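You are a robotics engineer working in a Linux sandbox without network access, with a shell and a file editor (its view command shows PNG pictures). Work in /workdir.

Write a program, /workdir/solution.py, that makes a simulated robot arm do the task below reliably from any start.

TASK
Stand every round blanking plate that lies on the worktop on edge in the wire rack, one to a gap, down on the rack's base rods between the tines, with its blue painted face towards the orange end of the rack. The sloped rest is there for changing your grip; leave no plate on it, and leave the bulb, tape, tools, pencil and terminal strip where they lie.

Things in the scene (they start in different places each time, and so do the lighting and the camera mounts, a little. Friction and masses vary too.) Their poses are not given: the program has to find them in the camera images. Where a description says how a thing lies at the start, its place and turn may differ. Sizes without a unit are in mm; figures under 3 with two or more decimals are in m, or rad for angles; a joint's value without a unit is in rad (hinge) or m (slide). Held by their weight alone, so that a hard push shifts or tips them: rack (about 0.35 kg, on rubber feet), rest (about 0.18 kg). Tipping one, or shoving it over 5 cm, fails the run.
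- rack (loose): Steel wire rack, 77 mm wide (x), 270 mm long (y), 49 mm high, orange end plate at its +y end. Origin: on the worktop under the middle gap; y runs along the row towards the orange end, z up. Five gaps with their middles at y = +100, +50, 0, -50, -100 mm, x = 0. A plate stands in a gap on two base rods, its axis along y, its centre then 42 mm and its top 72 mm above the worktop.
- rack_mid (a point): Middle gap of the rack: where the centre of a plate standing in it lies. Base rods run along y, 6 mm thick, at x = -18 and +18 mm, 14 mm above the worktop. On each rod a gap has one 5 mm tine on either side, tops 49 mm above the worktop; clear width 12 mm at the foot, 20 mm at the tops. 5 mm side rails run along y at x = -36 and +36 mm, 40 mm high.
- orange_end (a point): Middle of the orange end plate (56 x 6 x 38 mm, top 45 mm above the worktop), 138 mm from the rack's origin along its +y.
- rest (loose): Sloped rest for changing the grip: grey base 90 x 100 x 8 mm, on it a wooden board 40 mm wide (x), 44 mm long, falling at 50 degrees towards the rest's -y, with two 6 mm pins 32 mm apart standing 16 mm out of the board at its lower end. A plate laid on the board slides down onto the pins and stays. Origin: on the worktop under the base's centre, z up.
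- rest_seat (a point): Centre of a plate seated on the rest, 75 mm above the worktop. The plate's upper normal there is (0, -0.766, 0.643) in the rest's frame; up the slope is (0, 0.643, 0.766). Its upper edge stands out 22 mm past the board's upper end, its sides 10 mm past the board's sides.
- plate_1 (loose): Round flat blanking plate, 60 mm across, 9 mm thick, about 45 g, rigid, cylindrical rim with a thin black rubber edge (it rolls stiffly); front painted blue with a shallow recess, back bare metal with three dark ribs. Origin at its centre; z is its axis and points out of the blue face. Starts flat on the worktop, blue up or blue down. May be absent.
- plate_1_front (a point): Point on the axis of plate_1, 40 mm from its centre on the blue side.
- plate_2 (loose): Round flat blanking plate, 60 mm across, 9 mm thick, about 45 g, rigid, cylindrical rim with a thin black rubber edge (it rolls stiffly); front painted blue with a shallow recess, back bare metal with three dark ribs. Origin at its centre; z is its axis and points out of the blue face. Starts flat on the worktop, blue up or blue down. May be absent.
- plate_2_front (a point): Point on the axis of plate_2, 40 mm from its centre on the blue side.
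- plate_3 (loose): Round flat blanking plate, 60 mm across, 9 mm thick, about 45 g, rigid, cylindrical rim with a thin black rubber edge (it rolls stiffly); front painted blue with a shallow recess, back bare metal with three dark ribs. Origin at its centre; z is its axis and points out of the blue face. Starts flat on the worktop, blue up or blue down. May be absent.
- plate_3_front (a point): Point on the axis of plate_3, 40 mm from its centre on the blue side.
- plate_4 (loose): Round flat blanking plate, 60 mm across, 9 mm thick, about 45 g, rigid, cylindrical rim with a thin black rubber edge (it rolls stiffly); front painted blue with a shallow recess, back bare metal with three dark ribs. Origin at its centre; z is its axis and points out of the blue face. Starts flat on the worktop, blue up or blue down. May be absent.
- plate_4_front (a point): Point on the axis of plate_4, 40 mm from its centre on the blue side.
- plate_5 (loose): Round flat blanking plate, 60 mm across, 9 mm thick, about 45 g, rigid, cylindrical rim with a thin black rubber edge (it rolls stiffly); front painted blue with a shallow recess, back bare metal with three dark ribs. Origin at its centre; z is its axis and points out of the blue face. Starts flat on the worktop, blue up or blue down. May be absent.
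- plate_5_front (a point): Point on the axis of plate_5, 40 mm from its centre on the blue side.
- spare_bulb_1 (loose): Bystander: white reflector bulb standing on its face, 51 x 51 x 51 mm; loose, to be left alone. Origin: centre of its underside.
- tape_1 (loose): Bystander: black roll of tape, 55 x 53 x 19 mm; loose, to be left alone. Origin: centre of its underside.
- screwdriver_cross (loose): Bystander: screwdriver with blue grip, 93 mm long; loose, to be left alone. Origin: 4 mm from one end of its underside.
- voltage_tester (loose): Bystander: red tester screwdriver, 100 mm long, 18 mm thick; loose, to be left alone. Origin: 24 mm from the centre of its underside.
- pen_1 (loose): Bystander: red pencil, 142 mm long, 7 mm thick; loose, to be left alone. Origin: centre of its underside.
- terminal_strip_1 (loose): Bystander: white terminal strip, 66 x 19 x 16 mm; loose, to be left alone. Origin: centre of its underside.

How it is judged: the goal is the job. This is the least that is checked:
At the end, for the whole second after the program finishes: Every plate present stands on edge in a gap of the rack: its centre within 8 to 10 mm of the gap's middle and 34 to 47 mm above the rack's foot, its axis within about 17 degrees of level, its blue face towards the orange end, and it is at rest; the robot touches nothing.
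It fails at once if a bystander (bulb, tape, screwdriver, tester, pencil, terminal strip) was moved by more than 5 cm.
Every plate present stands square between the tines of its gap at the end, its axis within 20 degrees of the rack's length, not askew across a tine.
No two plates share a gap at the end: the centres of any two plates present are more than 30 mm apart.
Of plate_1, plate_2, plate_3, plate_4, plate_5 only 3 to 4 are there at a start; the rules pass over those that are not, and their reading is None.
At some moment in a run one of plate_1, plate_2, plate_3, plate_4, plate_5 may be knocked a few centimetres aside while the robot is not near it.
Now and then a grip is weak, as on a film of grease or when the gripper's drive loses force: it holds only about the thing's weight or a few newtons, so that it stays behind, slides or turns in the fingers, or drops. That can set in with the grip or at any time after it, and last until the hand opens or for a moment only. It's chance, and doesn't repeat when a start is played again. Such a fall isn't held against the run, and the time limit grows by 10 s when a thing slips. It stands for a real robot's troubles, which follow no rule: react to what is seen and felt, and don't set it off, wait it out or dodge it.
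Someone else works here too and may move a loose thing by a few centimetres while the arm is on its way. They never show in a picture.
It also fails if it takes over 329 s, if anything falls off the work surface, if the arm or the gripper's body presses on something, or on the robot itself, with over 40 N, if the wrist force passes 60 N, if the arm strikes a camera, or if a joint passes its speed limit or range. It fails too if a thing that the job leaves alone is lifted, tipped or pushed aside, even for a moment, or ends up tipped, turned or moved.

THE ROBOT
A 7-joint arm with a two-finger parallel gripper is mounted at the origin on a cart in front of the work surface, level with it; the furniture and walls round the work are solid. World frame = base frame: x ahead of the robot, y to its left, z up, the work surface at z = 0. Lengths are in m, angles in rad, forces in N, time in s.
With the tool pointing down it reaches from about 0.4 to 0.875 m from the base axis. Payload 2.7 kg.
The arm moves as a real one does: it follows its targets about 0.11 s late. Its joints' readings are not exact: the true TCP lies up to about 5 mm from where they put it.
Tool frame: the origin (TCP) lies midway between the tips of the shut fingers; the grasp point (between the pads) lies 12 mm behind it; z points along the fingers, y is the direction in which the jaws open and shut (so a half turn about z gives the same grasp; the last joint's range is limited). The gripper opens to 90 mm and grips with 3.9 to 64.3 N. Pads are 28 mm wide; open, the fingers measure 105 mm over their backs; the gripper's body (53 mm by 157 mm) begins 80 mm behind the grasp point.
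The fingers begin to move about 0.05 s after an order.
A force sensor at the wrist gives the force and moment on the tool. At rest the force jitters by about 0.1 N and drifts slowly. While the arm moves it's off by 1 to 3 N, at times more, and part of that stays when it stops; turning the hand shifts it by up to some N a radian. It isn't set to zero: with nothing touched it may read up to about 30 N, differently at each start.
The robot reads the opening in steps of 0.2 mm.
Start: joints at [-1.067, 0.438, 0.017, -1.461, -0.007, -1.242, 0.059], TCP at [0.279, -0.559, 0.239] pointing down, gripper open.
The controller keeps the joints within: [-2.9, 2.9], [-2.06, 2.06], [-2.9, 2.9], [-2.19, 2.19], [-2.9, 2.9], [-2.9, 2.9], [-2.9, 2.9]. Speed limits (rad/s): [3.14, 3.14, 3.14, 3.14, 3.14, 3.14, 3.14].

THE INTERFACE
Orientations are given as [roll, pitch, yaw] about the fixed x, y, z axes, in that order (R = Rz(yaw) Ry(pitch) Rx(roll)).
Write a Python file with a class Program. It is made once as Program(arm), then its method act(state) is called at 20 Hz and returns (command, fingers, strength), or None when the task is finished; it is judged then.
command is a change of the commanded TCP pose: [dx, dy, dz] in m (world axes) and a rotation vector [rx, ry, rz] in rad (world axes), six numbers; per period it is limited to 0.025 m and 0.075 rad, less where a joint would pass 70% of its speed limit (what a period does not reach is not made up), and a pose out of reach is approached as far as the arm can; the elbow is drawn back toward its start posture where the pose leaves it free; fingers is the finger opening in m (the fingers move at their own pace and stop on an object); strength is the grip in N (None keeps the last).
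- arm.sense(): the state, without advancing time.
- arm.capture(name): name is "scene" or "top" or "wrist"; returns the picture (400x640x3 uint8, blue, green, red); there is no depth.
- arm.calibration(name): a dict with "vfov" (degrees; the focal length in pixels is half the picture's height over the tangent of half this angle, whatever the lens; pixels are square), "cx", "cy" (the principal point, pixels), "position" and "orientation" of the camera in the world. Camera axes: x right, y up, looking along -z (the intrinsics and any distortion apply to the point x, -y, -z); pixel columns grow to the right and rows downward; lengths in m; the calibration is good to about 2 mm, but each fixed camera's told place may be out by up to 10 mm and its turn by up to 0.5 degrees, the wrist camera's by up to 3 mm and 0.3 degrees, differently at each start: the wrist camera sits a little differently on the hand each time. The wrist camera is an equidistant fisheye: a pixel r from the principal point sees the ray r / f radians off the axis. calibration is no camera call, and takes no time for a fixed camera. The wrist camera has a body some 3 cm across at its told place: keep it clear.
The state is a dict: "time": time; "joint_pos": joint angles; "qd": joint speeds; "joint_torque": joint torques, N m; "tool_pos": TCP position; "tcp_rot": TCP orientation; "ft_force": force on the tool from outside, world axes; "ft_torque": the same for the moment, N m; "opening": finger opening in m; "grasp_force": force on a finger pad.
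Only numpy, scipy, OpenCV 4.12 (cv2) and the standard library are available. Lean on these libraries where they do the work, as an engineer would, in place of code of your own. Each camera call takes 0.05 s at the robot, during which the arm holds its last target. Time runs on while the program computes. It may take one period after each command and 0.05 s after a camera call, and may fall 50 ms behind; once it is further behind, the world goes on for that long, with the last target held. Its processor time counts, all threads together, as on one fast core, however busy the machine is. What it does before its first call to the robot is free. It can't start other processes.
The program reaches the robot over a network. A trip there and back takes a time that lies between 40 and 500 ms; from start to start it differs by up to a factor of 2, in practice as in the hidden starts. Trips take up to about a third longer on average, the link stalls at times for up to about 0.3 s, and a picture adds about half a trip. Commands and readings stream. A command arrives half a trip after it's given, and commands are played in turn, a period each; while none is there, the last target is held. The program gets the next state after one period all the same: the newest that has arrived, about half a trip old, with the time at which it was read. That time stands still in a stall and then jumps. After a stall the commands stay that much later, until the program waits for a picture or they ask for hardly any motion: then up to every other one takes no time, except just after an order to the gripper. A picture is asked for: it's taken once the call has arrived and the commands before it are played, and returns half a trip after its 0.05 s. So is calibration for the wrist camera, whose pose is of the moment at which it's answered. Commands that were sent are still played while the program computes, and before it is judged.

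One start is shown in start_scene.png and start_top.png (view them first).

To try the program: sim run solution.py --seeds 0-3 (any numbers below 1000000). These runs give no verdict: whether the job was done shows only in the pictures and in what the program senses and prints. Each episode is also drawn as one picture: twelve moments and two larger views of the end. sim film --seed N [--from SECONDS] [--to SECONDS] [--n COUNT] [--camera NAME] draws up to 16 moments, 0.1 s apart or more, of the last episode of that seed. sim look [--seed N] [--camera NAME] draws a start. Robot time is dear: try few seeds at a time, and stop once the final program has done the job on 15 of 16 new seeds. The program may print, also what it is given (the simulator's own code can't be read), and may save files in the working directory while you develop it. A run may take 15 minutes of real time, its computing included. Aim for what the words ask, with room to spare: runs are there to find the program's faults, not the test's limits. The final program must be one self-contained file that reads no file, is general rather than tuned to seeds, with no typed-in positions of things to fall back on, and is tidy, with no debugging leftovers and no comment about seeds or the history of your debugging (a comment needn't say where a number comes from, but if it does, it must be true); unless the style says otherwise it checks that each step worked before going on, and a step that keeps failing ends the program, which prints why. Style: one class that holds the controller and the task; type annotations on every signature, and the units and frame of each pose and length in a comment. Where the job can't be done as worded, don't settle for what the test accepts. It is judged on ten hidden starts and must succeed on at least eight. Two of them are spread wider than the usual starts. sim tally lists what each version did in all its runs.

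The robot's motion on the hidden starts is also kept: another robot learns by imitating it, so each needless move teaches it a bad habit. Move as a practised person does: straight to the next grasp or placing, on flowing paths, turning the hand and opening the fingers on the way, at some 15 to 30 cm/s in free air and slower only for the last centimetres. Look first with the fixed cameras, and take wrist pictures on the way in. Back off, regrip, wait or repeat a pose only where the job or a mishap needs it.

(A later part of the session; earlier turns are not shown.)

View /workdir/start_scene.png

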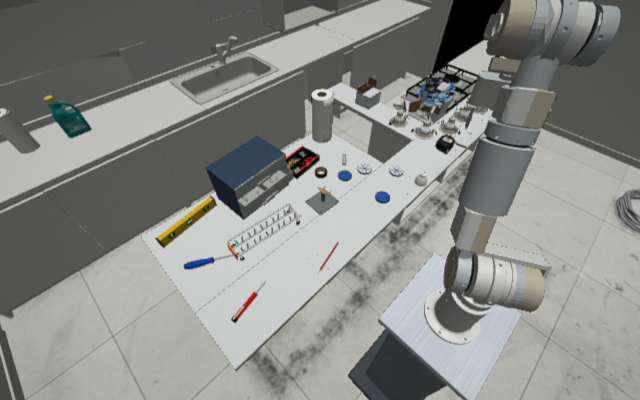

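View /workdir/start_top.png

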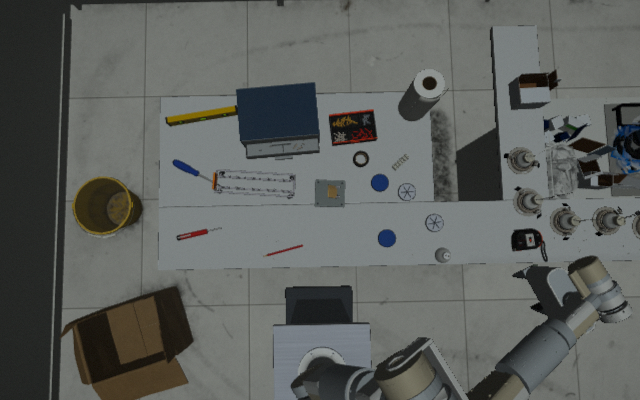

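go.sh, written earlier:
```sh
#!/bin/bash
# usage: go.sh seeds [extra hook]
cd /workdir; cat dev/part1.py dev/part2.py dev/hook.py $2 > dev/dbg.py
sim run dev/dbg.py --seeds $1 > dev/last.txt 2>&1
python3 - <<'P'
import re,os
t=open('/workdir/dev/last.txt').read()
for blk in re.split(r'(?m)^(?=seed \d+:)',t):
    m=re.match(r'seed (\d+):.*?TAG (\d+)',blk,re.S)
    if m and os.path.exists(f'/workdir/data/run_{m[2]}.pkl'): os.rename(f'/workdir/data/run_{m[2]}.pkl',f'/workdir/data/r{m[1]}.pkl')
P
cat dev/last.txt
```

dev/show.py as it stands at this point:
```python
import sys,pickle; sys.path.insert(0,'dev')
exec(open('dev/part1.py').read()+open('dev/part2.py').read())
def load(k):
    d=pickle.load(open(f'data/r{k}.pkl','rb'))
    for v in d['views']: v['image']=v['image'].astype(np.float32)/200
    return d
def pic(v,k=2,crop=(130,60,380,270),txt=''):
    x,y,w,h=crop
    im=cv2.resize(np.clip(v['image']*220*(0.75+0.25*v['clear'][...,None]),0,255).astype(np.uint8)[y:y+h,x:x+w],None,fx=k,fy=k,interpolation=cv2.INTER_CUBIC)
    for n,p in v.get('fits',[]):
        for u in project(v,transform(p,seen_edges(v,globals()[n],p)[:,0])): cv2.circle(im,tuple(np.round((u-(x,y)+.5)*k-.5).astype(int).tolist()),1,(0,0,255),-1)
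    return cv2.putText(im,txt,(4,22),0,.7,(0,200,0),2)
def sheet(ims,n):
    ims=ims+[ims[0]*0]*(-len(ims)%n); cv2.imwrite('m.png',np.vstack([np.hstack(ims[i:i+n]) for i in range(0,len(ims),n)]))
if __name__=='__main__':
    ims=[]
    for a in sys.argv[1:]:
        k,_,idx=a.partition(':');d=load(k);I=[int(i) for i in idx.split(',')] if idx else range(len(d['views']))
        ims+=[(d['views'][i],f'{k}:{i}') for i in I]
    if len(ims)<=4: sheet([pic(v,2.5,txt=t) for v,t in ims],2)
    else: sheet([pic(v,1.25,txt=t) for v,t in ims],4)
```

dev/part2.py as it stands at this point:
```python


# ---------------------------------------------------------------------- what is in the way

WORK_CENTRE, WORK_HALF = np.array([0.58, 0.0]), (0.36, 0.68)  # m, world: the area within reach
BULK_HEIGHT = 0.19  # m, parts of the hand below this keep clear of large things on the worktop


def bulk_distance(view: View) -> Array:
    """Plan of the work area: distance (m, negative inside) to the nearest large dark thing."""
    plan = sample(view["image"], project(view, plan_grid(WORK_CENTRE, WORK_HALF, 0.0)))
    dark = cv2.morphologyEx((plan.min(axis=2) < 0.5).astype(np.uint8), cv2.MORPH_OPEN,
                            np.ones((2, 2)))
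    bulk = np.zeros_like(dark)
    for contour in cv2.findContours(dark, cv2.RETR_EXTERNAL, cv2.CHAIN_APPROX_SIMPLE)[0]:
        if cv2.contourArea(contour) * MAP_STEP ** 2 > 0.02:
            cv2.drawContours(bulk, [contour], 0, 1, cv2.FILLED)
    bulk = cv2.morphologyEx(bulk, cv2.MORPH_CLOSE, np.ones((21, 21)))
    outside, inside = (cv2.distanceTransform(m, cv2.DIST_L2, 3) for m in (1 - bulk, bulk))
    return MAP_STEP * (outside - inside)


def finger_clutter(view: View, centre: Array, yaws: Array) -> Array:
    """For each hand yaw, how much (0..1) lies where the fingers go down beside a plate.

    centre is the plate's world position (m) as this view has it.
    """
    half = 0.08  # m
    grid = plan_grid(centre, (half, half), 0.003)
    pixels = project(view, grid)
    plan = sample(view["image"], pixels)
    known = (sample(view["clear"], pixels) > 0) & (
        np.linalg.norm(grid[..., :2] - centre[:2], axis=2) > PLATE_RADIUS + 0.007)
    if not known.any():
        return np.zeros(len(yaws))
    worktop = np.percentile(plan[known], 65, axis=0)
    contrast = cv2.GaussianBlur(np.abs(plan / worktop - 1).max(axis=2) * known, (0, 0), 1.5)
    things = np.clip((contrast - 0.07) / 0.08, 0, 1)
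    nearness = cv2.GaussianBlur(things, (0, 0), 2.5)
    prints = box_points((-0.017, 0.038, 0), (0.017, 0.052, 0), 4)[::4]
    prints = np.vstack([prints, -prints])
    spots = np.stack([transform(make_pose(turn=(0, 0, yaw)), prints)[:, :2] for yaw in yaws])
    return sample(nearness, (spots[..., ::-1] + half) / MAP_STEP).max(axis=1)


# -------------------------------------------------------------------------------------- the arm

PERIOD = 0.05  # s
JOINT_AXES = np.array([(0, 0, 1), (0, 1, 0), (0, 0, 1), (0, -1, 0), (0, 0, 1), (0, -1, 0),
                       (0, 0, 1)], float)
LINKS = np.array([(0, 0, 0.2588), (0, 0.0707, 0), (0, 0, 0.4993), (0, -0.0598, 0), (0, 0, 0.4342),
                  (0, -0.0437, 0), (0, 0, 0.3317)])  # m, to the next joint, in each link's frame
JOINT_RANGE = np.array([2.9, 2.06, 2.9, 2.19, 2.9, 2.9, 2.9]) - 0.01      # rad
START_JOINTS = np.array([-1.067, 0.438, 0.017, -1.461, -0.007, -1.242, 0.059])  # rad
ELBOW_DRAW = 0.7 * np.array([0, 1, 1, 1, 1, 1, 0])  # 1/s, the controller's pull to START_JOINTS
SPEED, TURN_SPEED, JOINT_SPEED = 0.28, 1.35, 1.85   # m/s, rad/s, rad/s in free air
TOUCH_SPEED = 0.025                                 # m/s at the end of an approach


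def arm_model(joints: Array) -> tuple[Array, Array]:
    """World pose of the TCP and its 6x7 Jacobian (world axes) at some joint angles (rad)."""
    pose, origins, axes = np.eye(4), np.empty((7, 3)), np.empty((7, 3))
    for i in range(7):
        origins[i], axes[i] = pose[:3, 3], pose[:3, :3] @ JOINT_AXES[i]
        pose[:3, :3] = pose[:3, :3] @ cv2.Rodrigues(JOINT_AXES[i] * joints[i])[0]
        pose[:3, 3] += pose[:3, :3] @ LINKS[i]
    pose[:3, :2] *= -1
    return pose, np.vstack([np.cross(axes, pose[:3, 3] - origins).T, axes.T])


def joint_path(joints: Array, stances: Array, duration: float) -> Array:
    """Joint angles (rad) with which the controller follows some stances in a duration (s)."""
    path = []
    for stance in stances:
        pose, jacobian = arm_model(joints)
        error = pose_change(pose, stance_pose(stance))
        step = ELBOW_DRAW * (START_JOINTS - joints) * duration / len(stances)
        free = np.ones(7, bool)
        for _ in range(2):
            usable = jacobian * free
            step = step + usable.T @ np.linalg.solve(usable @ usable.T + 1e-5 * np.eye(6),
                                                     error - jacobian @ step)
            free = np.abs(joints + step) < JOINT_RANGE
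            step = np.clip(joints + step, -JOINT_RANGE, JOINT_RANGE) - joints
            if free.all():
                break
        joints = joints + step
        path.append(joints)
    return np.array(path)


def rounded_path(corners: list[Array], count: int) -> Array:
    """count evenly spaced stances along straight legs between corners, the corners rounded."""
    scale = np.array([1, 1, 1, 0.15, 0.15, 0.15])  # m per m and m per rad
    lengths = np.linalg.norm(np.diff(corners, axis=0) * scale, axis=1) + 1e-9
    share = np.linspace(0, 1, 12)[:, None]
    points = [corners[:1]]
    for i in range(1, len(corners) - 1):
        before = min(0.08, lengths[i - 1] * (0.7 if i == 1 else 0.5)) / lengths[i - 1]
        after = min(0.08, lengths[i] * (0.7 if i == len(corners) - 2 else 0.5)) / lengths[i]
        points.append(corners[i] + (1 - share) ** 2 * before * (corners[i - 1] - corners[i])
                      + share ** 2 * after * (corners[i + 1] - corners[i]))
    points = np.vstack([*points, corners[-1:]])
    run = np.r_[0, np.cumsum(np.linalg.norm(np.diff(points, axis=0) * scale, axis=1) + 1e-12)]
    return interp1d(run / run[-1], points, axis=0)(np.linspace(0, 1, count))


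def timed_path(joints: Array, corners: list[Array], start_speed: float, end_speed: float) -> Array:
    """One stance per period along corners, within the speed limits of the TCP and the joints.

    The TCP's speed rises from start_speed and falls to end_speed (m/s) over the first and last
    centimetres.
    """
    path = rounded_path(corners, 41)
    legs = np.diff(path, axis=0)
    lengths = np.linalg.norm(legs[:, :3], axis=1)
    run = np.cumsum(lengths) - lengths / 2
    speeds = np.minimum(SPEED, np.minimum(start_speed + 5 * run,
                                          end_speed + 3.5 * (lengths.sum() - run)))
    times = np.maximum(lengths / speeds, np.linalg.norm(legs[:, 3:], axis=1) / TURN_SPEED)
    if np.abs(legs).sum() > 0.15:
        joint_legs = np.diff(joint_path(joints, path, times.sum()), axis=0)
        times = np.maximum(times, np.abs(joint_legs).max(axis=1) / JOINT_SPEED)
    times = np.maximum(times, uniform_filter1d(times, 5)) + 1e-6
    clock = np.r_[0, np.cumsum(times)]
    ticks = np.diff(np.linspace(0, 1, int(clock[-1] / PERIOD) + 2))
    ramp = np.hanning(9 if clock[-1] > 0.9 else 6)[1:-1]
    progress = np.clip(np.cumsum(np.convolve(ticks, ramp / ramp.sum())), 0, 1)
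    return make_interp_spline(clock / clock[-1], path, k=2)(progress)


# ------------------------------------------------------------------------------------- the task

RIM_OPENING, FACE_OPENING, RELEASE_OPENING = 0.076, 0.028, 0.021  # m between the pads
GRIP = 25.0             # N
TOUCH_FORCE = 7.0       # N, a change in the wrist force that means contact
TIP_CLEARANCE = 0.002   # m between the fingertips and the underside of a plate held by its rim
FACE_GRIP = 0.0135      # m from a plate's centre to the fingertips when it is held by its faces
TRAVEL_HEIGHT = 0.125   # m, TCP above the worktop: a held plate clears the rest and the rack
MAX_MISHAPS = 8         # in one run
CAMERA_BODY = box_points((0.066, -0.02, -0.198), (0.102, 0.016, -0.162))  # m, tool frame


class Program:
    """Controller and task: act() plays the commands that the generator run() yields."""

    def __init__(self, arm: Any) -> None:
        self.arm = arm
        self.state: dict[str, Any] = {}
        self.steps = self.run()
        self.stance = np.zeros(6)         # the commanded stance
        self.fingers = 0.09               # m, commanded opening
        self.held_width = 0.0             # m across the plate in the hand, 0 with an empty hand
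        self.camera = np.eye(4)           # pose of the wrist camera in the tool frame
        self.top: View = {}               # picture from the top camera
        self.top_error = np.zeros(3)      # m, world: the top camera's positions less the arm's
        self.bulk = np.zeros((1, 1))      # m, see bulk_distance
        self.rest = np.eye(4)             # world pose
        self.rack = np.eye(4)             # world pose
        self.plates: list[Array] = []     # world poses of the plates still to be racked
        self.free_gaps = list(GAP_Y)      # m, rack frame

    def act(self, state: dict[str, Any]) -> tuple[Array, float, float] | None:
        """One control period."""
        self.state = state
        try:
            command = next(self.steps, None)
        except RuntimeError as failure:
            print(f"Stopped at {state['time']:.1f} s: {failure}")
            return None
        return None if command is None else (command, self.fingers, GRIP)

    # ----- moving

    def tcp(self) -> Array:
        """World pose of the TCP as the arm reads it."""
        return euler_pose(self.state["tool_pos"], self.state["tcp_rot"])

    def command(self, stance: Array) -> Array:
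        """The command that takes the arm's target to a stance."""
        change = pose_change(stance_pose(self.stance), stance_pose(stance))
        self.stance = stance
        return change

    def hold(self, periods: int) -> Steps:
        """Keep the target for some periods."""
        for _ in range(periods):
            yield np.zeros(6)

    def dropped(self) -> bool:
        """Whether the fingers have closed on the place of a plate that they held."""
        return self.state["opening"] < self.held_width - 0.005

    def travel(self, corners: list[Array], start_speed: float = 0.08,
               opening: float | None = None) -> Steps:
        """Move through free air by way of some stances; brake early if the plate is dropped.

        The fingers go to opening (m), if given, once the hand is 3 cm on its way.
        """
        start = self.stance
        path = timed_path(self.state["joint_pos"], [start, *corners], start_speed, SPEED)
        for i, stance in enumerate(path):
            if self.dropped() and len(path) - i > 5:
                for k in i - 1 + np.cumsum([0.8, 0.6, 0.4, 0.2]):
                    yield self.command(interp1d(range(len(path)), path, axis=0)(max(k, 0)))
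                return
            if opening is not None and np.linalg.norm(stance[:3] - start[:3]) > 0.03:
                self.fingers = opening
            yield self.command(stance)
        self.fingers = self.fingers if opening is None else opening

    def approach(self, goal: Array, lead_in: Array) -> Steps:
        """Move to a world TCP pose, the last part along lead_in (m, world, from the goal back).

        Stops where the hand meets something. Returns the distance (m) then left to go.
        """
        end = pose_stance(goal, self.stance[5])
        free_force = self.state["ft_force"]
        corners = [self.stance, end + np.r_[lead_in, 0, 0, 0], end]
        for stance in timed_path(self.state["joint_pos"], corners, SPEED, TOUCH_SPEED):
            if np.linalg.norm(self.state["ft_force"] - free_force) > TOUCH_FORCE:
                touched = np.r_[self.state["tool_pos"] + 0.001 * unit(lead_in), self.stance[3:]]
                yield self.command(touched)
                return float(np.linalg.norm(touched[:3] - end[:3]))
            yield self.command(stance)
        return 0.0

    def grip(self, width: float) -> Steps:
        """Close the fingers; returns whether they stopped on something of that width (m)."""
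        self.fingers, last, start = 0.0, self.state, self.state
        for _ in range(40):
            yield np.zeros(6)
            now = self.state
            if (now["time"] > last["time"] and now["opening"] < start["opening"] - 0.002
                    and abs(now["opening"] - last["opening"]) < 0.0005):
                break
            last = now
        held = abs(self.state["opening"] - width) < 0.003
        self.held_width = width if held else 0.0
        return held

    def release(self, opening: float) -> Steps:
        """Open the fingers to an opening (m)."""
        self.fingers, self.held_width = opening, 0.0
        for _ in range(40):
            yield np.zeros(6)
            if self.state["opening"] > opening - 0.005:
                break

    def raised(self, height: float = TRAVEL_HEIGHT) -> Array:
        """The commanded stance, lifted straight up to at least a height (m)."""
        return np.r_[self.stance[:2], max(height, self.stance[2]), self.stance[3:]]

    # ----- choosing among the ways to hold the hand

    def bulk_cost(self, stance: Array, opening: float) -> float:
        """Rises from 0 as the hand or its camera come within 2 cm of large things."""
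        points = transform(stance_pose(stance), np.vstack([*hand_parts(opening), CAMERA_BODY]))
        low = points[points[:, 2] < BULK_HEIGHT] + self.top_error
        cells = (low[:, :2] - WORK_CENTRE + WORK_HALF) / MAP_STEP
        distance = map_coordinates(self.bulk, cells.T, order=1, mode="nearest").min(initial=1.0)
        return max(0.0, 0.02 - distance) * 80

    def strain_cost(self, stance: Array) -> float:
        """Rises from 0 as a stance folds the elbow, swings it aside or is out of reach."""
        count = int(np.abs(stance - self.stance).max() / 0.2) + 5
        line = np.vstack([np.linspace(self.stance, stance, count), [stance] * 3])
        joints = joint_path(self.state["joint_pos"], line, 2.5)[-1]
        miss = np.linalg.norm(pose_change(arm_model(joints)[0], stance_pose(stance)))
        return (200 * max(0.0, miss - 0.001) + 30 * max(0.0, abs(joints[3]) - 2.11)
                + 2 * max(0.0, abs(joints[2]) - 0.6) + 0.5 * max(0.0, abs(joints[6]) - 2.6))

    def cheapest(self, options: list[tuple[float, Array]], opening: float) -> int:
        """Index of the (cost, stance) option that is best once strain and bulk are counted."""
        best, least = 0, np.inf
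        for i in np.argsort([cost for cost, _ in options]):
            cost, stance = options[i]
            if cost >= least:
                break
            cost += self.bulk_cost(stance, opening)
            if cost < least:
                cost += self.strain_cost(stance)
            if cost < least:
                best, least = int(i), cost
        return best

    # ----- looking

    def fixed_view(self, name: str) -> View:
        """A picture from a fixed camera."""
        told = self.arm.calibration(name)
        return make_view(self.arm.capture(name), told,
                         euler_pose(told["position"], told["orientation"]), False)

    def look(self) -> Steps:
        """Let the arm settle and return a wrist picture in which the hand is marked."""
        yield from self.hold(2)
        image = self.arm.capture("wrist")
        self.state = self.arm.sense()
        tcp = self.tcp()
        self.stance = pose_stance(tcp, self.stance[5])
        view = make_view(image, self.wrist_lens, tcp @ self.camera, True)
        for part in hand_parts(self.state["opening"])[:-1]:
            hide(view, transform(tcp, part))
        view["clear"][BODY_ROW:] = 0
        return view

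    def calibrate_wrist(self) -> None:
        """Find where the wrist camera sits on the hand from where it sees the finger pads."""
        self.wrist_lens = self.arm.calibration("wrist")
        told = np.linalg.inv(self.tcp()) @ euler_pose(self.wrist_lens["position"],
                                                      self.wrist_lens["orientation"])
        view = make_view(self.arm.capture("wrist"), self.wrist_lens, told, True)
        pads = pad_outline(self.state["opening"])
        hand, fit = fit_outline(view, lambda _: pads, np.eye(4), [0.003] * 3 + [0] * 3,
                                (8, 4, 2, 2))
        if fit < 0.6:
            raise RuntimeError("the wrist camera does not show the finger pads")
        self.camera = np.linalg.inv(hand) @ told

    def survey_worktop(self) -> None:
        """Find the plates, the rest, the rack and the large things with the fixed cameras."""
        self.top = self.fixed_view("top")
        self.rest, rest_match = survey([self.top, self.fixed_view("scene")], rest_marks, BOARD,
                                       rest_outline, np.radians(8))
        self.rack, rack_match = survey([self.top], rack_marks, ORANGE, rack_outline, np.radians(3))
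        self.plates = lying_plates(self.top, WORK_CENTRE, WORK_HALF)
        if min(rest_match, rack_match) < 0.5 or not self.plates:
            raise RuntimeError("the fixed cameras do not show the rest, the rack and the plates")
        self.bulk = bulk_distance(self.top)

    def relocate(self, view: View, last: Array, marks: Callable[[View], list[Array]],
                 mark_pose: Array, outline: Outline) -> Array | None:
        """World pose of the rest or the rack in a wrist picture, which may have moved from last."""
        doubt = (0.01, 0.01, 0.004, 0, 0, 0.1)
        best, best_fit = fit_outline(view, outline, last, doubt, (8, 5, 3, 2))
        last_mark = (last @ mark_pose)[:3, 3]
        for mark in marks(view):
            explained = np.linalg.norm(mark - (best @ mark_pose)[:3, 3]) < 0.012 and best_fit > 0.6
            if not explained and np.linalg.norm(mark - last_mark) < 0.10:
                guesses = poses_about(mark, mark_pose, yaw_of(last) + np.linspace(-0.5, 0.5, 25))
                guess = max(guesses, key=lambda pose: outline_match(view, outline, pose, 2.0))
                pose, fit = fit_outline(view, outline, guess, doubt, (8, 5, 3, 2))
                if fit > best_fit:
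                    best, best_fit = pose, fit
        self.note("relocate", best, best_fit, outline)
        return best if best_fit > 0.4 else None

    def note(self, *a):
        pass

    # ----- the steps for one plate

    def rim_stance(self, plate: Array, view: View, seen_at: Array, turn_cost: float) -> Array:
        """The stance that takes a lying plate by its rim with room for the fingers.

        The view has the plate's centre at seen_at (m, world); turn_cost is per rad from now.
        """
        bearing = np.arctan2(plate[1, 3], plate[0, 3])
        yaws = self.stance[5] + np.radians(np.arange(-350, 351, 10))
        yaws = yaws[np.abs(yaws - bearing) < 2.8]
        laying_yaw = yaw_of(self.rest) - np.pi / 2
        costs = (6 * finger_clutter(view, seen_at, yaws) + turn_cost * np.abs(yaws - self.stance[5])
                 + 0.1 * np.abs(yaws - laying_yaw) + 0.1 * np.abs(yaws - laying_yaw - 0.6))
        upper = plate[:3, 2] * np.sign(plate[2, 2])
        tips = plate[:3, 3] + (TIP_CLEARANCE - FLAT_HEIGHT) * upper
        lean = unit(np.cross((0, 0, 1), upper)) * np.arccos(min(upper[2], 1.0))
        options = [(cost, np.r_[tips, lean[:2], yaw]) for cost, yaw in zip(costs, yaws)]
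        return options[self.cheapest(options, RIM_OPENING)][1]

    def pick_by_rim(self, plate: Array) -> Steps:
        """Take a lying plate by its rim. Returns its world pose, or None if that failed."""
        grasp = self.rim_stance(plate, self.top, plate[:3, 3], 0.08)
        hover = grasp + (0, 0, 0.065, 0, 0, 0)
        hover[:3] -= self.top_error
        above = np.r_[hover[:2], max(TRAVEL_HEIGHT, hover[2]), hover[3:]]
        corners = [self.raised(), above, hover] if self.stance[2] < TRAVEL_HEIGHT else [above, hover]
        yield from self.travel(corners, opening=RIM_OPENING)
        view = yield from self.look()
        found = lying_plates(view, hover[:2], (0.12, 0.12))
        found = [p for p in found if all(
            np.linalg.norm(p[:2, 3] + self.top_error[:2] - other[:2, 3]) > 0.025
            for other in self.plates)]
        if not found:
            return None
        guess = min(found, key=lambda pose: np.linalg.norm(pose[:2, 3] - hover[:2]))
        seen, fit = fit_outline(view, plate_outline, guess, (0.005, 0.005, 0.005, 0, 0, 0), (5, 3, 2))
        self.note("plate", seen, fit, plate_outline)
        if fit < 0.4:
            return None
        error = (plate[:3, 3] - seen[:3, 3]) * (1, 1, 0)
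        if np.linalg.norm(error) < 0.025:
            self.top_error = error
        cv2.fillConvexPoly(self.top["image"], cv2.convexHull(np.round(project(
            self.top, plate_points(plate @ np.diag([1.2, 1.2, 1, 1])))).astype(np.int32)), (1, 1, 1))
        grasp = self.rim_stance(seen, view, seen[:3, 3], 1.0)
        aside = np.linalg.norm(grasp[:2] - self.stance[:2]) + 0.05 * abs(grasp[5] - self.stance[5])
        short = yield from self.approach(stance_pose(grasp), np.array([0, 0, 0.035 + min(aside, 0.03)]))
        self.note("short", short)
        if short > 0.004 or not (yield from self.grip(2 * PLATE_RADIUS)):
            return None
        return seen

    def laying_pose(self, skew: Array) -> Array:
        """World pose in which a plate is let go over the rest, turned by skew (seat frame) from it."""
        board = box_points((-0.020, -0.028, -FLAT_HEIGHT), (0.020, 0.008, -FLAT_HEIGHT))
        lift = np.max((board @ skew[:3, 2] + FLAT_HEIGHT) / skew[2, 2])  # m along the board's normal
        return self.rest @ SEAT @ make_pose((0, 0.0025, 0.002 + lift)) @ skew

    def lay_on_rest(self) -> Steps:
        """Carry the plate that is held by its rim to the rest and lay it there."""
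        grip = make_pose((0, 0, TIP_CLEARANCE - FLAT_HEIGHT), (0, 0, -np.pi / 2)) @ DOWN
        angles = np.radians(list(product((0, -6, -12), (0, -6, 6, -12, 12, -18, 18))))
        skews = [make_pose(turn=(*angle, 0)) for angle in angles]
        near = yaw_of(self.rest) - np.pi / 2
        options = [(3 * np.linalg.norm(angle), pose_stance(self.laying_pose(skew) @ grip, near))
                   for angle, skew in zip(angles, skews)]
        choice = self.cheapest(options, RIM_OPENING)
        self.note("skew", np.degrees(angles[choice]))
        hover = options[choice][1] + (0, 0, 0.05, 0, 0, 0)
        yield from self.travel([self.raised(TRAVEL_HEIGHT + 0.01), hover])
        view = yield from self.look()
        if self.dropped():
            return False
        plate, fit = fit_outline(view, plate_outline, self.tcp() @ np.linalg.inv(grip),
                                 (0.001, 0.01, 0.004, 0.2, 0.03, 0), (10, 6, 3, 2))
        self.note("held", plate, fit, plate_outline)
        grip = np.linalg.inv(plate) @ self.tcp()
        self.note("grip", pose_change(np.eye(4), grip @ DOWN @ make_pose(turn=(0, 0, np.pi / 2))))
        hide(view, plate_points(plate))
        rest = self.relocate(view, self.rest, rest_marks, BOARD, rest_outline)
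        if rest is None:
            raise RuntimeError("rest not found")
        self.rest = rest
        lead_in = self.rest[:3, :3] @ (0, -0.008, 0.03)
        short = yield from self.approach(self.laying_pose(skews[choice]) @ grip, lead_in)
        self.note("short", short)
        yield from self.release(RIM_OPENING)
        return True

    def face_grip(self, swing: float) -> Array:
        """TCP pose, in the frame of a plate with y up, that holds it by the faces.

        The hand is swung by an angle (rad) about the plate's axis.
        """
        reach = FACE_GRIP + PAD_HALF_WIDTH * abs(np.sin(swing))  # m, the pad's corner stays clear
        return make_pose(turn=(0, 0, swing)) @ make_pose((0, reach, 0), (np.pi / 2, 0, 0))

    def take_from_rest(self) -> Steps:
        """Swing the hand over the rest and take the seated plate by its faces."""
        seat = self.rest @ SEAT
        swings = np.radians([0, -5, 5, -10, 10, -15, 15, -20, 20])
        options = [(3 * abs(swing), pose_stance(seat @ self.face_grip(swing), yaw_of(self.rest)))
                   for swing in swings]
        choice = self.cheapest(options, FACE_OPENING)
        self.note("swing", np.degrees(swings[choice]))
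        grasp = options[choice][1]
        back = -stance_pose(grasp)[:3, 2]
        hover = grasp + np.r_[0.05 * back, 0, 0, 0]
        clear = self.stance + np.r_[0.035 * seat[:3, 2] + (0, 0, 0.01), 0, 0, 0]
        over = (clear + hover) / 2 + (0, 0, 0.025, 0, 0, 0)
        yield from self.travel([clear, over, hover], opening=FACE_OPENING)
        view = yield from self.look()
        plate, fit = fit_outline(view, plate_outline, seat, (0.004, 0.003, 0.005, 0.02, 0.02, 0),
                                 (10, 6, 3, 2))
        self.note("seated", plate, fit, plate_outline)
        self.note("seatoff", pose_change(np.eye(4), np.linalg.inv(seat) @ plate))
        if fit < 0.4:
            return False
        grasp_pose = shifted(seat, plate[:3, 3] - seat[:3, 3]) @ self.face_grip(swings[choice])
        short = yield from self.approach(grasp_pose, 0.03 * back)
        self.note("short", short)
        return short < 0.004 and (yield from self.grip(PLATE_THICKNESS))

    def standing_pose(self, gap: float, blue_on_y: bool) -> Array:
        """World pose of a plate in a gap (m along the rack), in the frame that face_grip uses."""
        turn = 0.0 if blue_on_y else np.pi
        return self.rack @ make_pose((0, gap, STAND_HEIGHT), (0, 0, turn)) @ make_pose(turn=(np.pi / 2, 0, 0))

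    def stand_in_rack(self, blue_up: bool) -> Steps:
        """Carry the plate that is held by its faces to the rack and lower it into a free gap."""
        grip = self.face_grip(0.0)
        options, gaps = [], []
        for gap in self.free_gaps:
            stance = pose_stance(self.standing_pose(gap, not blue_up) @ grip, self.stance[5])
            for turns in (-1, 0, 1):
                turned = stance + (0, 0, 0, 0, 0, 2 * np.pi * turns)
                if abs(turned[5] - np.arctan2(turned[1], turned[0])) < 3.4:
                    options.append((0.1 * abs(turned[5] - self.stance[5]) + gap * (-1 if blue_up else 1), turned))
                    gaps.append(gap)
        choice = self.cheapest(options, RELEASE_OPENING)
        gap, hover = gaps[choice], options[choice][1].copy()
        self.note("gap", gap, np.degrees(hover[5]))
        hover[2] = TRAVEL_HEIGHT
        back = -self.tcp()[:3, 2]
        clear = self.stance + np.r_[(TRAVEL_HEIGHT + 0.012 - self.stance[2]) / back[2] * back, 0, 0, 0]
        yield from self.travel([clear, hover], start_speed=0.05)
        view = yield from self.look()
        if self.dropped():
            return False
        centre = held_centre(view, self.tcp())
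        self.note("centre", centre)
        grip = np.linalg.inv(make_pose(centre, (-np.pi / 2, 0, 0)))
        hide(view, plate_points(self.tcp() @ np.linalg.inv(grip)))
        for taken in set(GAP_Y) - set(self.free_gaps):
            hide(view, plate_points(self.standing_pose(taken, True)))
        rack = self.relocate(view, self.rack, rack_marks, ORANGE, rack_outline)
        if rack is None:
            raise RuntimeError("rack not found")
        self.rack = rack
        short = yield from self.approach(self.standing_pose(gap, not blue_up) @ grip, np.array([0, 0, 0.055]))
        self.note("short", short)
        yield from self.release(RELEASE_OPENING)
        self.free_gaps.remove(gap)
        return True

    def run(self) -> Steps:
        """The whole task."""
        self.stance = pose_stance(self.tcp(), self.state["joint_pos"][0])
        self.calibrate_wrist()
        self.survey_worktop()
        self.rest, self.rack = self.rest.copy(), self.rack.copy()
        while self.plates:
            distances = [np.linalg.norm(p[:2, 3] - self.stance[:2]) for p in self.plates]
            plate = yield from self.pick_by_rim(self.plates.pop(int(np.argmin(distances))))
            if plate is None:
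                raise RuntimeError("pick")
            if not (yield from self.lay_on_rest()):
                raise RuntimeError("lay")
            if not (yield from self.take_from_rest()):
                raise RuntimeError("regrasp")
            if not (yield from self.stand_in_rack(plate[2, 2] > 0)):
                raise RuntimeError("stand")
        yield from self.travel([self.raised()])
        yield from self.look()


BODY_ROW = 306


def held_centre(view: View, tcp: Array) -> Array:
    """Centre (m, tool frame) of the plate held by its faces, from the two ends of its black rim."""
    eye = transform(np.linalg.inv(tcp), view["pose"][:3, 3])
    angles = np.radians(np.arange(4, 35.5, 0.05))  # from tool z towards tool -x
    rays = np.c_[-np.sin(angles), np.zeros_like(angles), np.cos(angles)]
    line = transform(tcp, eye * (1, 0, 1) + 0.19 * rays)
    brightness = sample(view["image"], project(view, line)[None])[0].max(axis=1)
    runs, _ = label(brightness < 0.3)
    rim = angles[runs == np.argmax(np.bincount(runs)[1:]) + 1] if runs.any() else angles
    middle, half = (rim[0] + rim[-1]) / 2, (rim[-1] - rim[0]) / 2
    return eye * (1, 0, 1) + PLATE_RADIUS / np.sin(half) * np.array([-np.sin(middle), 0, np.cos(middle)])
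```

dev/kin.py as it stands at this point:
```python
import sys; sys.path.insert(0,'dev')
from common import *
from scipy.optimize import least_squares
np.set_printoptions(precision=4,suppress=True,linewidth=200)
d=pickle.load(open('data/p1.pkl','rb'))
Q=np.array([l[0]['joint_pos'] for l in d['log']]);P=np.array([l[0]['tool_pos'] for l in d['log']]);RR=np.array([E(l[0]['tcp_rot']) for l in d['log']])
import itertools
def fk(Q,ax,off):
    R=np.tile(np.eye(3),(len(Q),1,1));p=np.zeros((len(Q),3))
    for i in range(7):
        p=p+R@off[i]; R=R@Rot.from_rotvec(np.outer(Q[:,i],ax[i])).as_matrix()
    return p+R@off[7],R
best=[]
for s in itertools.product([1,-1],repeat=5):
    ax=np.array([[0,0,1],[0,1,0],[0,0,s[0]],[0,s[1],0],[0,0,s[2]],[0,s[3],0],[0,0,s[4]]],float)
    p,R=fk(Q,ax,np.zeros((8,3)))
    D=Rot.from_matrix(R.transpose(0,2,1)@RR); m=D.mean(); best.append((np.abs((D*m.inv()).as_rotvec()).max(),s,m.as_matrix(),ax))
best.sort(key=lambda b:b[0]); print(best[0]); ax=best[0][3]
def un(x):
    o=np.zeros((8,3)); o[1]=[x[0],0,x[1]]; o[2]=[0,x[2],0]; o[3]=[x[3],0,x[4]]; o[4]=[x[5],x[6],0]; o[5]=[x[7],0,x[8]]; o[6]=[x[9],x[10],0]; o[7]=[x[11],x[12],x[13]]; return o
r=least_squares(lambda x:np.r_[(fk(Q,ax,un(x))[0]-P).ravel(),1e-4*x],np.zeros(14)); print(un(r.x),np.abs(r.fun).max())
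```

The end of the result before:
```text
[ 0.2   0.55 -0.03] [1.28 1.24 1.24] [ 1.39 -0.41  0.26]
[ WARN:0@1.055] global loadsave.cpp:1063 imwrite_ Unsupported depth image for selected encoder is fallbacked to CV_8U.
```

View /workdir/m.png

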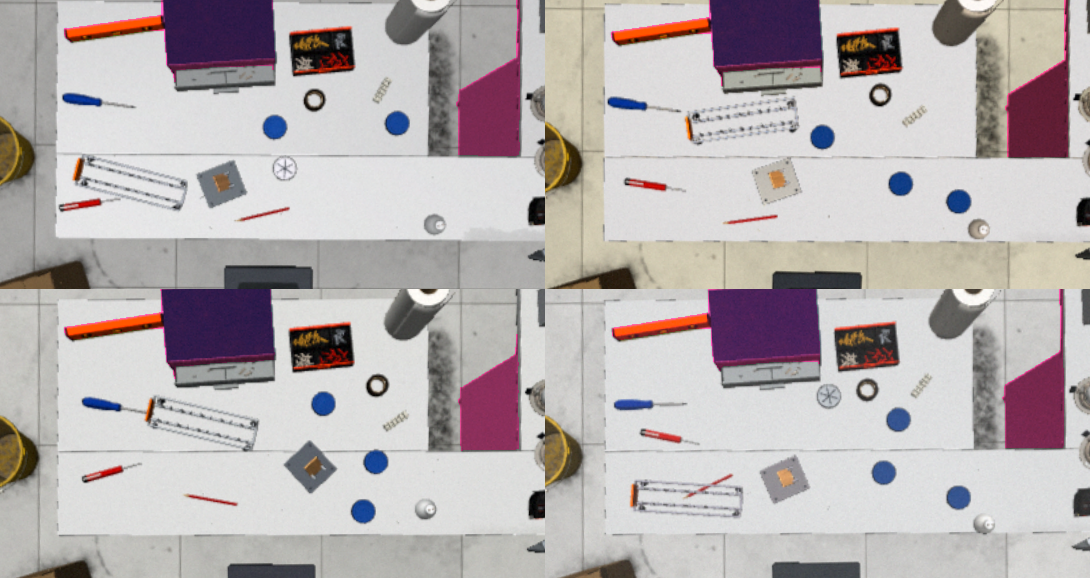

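```bash
cd /workdir; python3 - <<'E'
s=open('dev/part2.py').read()
a=s.index("def bulk_distance");b=s.index("def finger_clutter")
s=s[:a]+'''def bulk_distance(view: View) -> Array:
    """Plan of the work area: distance (m, negative inside) to the nearest large thing.

    A large thing is a dark patch bigger than the rest, with the greyer parts that adjoin it.
    """
    shade = sample(view["image"], project(view, plan_grid(WORK_CENTRE, WORK_HALF, 0.0))).min(axis=2)
    dark, grey = (cv2.morphologyEx((shade < level).astype(np.uint8), cv2.MORPH_OPEN,
                                   np.ones((5, 5))) for level in (0.5, 0.9))
    _, labels, stats, _ = cv2.connectedComponentsWithStats(dark)
    large = (stats[:, cv2.CC_STAT_AREA] * MAP_STEP ** 2 > 0.018)[labels] & (dark > 0)
    bulk = binary_dilation(large, np.ones((3, 3)), iterations=28, mask=grey > 0)
    return MAP_STEP * (distance_transform_edt(~bulk) - distance_transform_edt(bulk))


'''+s[b:]
open('dev/part2.py','w').write(s)
E
sed -i 's/^from scipy.ndimage import .*/from scipy.ndimage import (binary_dilation, distance_transform_edt, label, map_coordinates,\n                           uniform_filter1d)/' dev/part1.py
python3 - <<'E'
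import sys; sys.path.insert(0,'dev')
exec(open('dev/part1.py').read()+open('dev/part2.py').read())
import pickle
ims=[]
for k in range(0,32,2):
    d=pickle.load(open(f'data/start_{k+(k==24)}.pkl','rb'));c=d['top_cal']
    v=make_view(d['top'],c,euler_pose(c['position'],c['orientation']),False);b=bulk_distance(v);pl=sample(v['image'],project(v,plan_grid(WORK_CENTRE,WORK_HALF,0)))*220;pl[b<0]*=(1,.5,1.5);ims.append(np.clip(pl,0,255).astype(np.uint8)[::-1,::-1][:200,100:450])
cv2.imwrite('m2.png',np.vstack([np.hstack(ims[i:i+4]) for i in range(0,16,4)]))
E
dev/go.sh 0; python3 dev/show.py 0
```

View /workdir/m2.png

View /workdir/m.png

```text
seed 0: ran (5.72 s, 0.5 s of it while the program computed)
  peaks (forces smoothed over 0.04 s; joint_speed as a share of its limit): {'wrist_N': 36.27, 'joint_speed': 0.26}
  printed:
    TAG 33035
    3.45 look#0 q=[ -64   70   36 -147  -27 -102 -120] w=76.0 qd=0.09 
          plate [ 625.  -315.4   -1.1] yaw 0.0 fit 0.67
          short 4.5940215520091225
    Stopped at 4.3 s: pick
seed 0 drawn, picture: /workdir/pics/film_34_0.png
1 run
```

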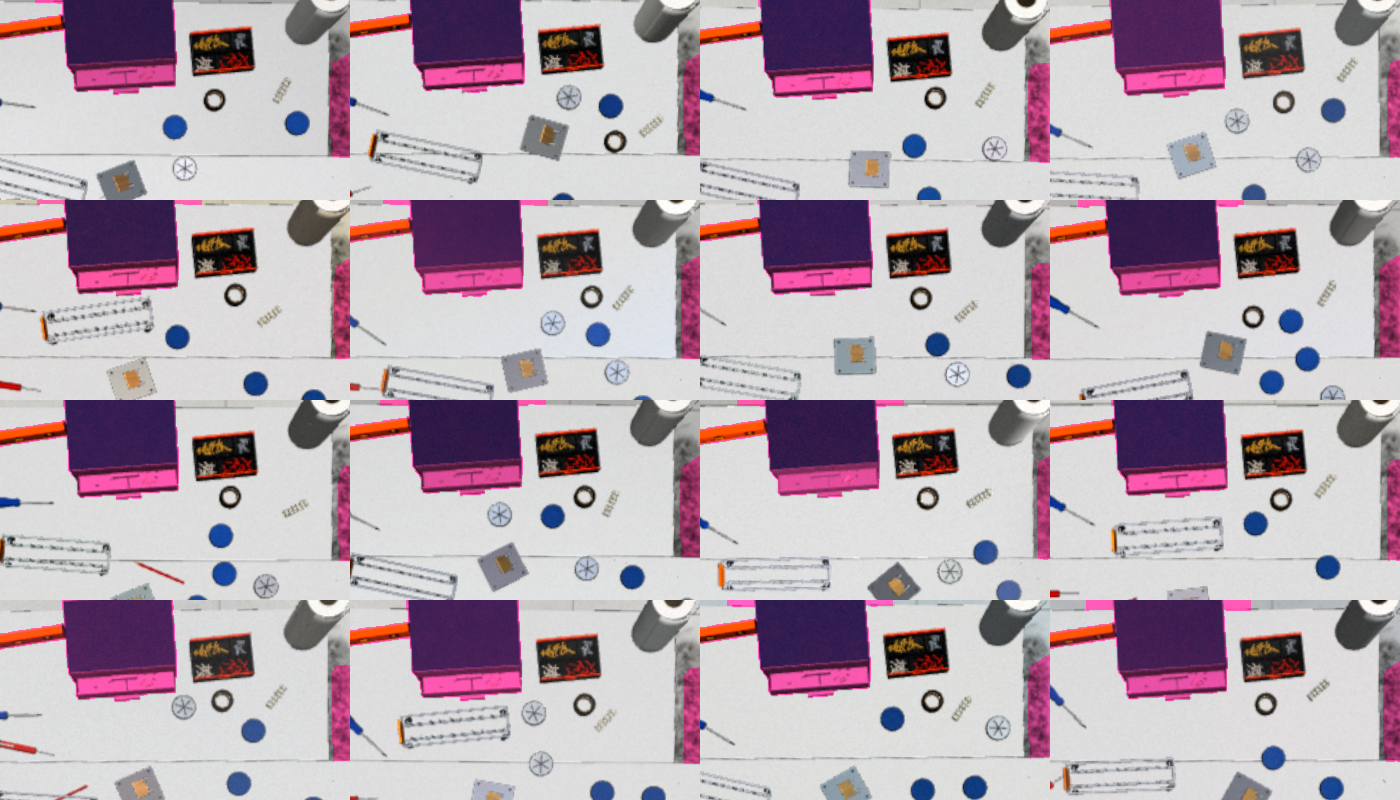

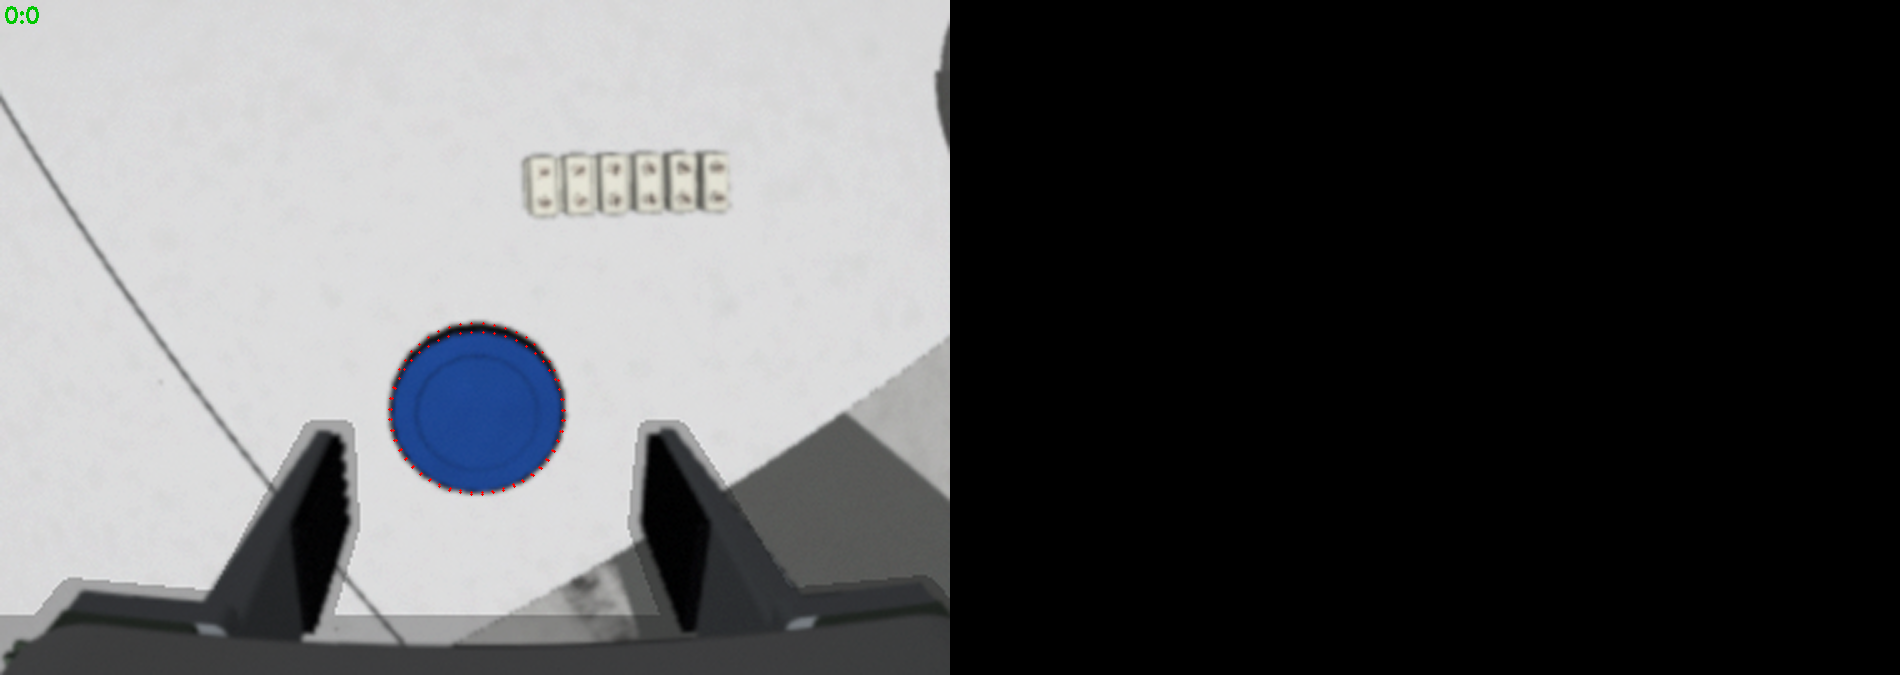

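```bash
cd /workdir; python3 - <<'E'
s=open('dev/part2.py').read()
s=s.replace("binary_dilation(large, np.ones((3, 3)), iterations=28, mask=grey > 0)","binary_dilation(large, [[1], [1], [0]], iterations=32, mask=grey > 0)")
s=s.replace("with the greyer parts that adjoin it.","with the greyer parts on its near side.")
open('dev/part2.py','w').write(s)
E
python3 - <<'E'
import sys; sys.path.insert(0,'dev')
from show import *
np.set_printoptions(precision=2,suppress=True,linewidth=220)
print(binary_dilation(np.array([[0],[0],[1],[0],[0]]),[[1],[1],[0]]).ravel())
d=load(0)
for st,s,f in d['log'][-16:]: print(round(st['time'],2),st['tool_pos']*1e3,s[:3]*1e3,st['ft_force'])
P={p['tag']:p for p in pickle.load(open('data/p1.pkl','rb'))['pics']}
def prof(v,g):
    f,s=fit_outline(v,plate_outline,make_pose((*g,.0045)),[.01,.01,0,0,0,0],(8,4,2,2))
    e=seen_edges(v,plate_outline,f);pts,px,nr,st,G=edge_strength(v,f,e,1.5);b=G[:,1:-1].argmax(1)+1;i=np.arange(len(b));lo,mi,hi=G[i,b-1],G[i,b],G[i,b+1]
    off=st[b]+.25*(lo-hi)/(lo-2*mi+hi-1e-9);eye=transform(np.linalg.inv(f),v['pose'][:3,3]);k=int(round(np.arctan2(eye[1],eye[0])/(2*np.pi)*48))
    sc=np.linalg.norm(eye)/v['focal']*1e3
    for o,m in zip(off.reshape(2,48),mi.reshape(2,48)): print('   ',np.median(np.roll(o,2-k).reshape(12,4),1)*sc,np.median(np.roll(m,2-k).reshape(12,4),1))
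prof(d['views'][0],(.625,-.315))
for t,g in [('pl_-45',(.626,-.313)),('pl_60',(.626,-.315)),('pl3',(.515,-.037)),('open0.06',(.513,-.034))]:
    p=P[t];print(t);prof(make_view(p['im'],p['cal'],euler_pose(p['st']['tool_pos'],p['st']['tcp_rot'])@d['camera'],True),g)
E
```

```text
[False  True  True False False]
3.6 [ 633.25 -311.26   69.31] [ 627.23 -314.46   43.57] [ -0.58   3.82 -14.19]
3.65 [ 633.61 -311.38   67.87] [ 626.23 -314.87   35.39] [ -0.24   3.56 -13.38]
3.7 [ 633.19 -312.02   63.76] [ 625.66 -315.11   28.42] [  0.4    3.04 -12.28]
3.75 [ 631.42 -312.76   56.44] [ 625.32 -315.24   22.51] [  0.26   3.45 -13.45]
3.8 [ 628.77 -313.33   47.16] [ 625.15 -315.31   17.49] [  0.7    2.68 -13.21]
3.85 [ 626.2  -313.59   37.96] [ 625.07 -315.35   13.24] [  0.76   3.09 -14.08]
3.9 [ 624.6  -313.69   29.88] [ 625.04 -315.36    9.64] [  0.06   2.74 -15.68]
3.95 [ 623.92 -313.72   23.05] [ 625.04 -315.36    6.59] [ -0.19   4.02 -14.93]
4.0 [ 623.72 -313.7    17.37] [ 625.04 -315.36    4.02] [ -1.07   4.08 -14.54]
4.05 [ 623.78 -313.66   12.67] [ 625.04 -315.36    1.85] [  0.17   3.4  -14.1 ]
4.1 [ 623.91 -313.64    8.78] [ 625.04 -315.36    0.02] [  0.28   2.99 -14.23]
4.15 [ 624.08 -313.62    5.57] [ 625.04 -315.36   -1.61] [  0.19   2.9  -14.39]
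4.2 [ 624.19 -313.63    2.87] [ 625.04 -315.36   -2.84] [  0.52   3.   -13.59]
4.25 [ 624.18 -313.58    0.53] [ 625.04 -315.36   -3.46] [  0.25   2.88 -13.64]
4.3 [ 624.15 -313.6    -0.48] [ 624.15 -313.6     0.52] [-4.58  7.28 12.8 ]
4.35 [ 624.16 -313.66   -0.52] [ 624.15 -313.6     0.52] [-6.07  7.79 14.56]
    [ 0.05  0.03  0.04 -0.27 -0.72 -0.93 -1.58 -1.23 -0.92 -0.48 -0.12 -0.03] [0.33 0.35 0.32 0.27 0.28 0.23 0.22 0.2  0.24 0.29 0.28 0.33]
    [-0.   -0.2  -0.72 -1.81 -2.61  1.68  1.87  2.09  1.96  0.01 -1.39 -0.32] [ 0.21  0.21  0.19  0.04 -0.08 -0.08 -0.05 -0.06 -0.09 -0.05  0.13  0.21]
pl_-45
    [-0.07  0.05  0.1  -0.05 -0.26 -0.63 -0.67 -0.65 -0.58 -0.1   0.16 -0.06] [0.31 0.33 0.3  0.27 0.23 0.24 0.23 0.24 0.23 0.25 0.3  0.32]
    [-0.31 -0.32 -0.87 -1.27 -3.62 -2.69  0.96 -1.12 -1.97 -1.53 -0.91 -0.24] [ 0.24  0.23  0.19  0.08  0.02 -0.06 -0.08 -0.08 -0.03  0.06  0.17  0.22]
pl_60
    [-0.02 -0.04  0.03 -0.05 -0.51 -0.54 -0.7  -0.74 -0.52 -0.16  0.06 -0.08] [0.37 0.33 0.31 0.25 0.26 0.25 0.25 0.23 0.24 0.26 0.3  0.34]
    [-0.18 -0.38 -0.87 -1.4  -1.67  1.98  1.57 -3.52  0.01 -1.22 -1.04 -0.41] [ 0.21  0.21  0.18  0.07 -0.02 -0.08 -0.08 -0.08 -0.05  0.05  0.13  0.2 ]
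pl3
    [-0.34 -0.11  0.07  0.01 -0.14 -0.3  -0.32 -0.36 -0.09 -0.13  0.11  0.04] [0.33 0.34 0.3  0.22 0.24 0.21 0.17 0.19 0.18 0.18 0.29 0.32]
    [-0.29 -0.22 -0.65 -1.42 -1.57 -1.66  4.25 -1.38 -1.56 -1.09 -0.81 -0.22] [0.38 0.35 0.3  0.22 0.15 0.11 0.05 0.1  0.15 0.23 0.28 0.35]
open0.06
    [-0.25 -0.1  -0.03  0.33  0.01 -0.08 -0.29 -0.28 -0.08  0.27  0.14 -0.17] [0.36 0.36 0.33 0.26 0.22 0.16 0.14 0.15 0.2  0.23 0.3  0.35]
    [-0.05 -0.18 -0.47 -0.92 -1.13 -1.41 -1.19 -1.13 -1.18 -1.04 -0.66 -0.32] [0.4  0.41 0.38 0.32 0.24 0.14 0.16 0.17 0.2  0.26 0.36 0.4 ]
```

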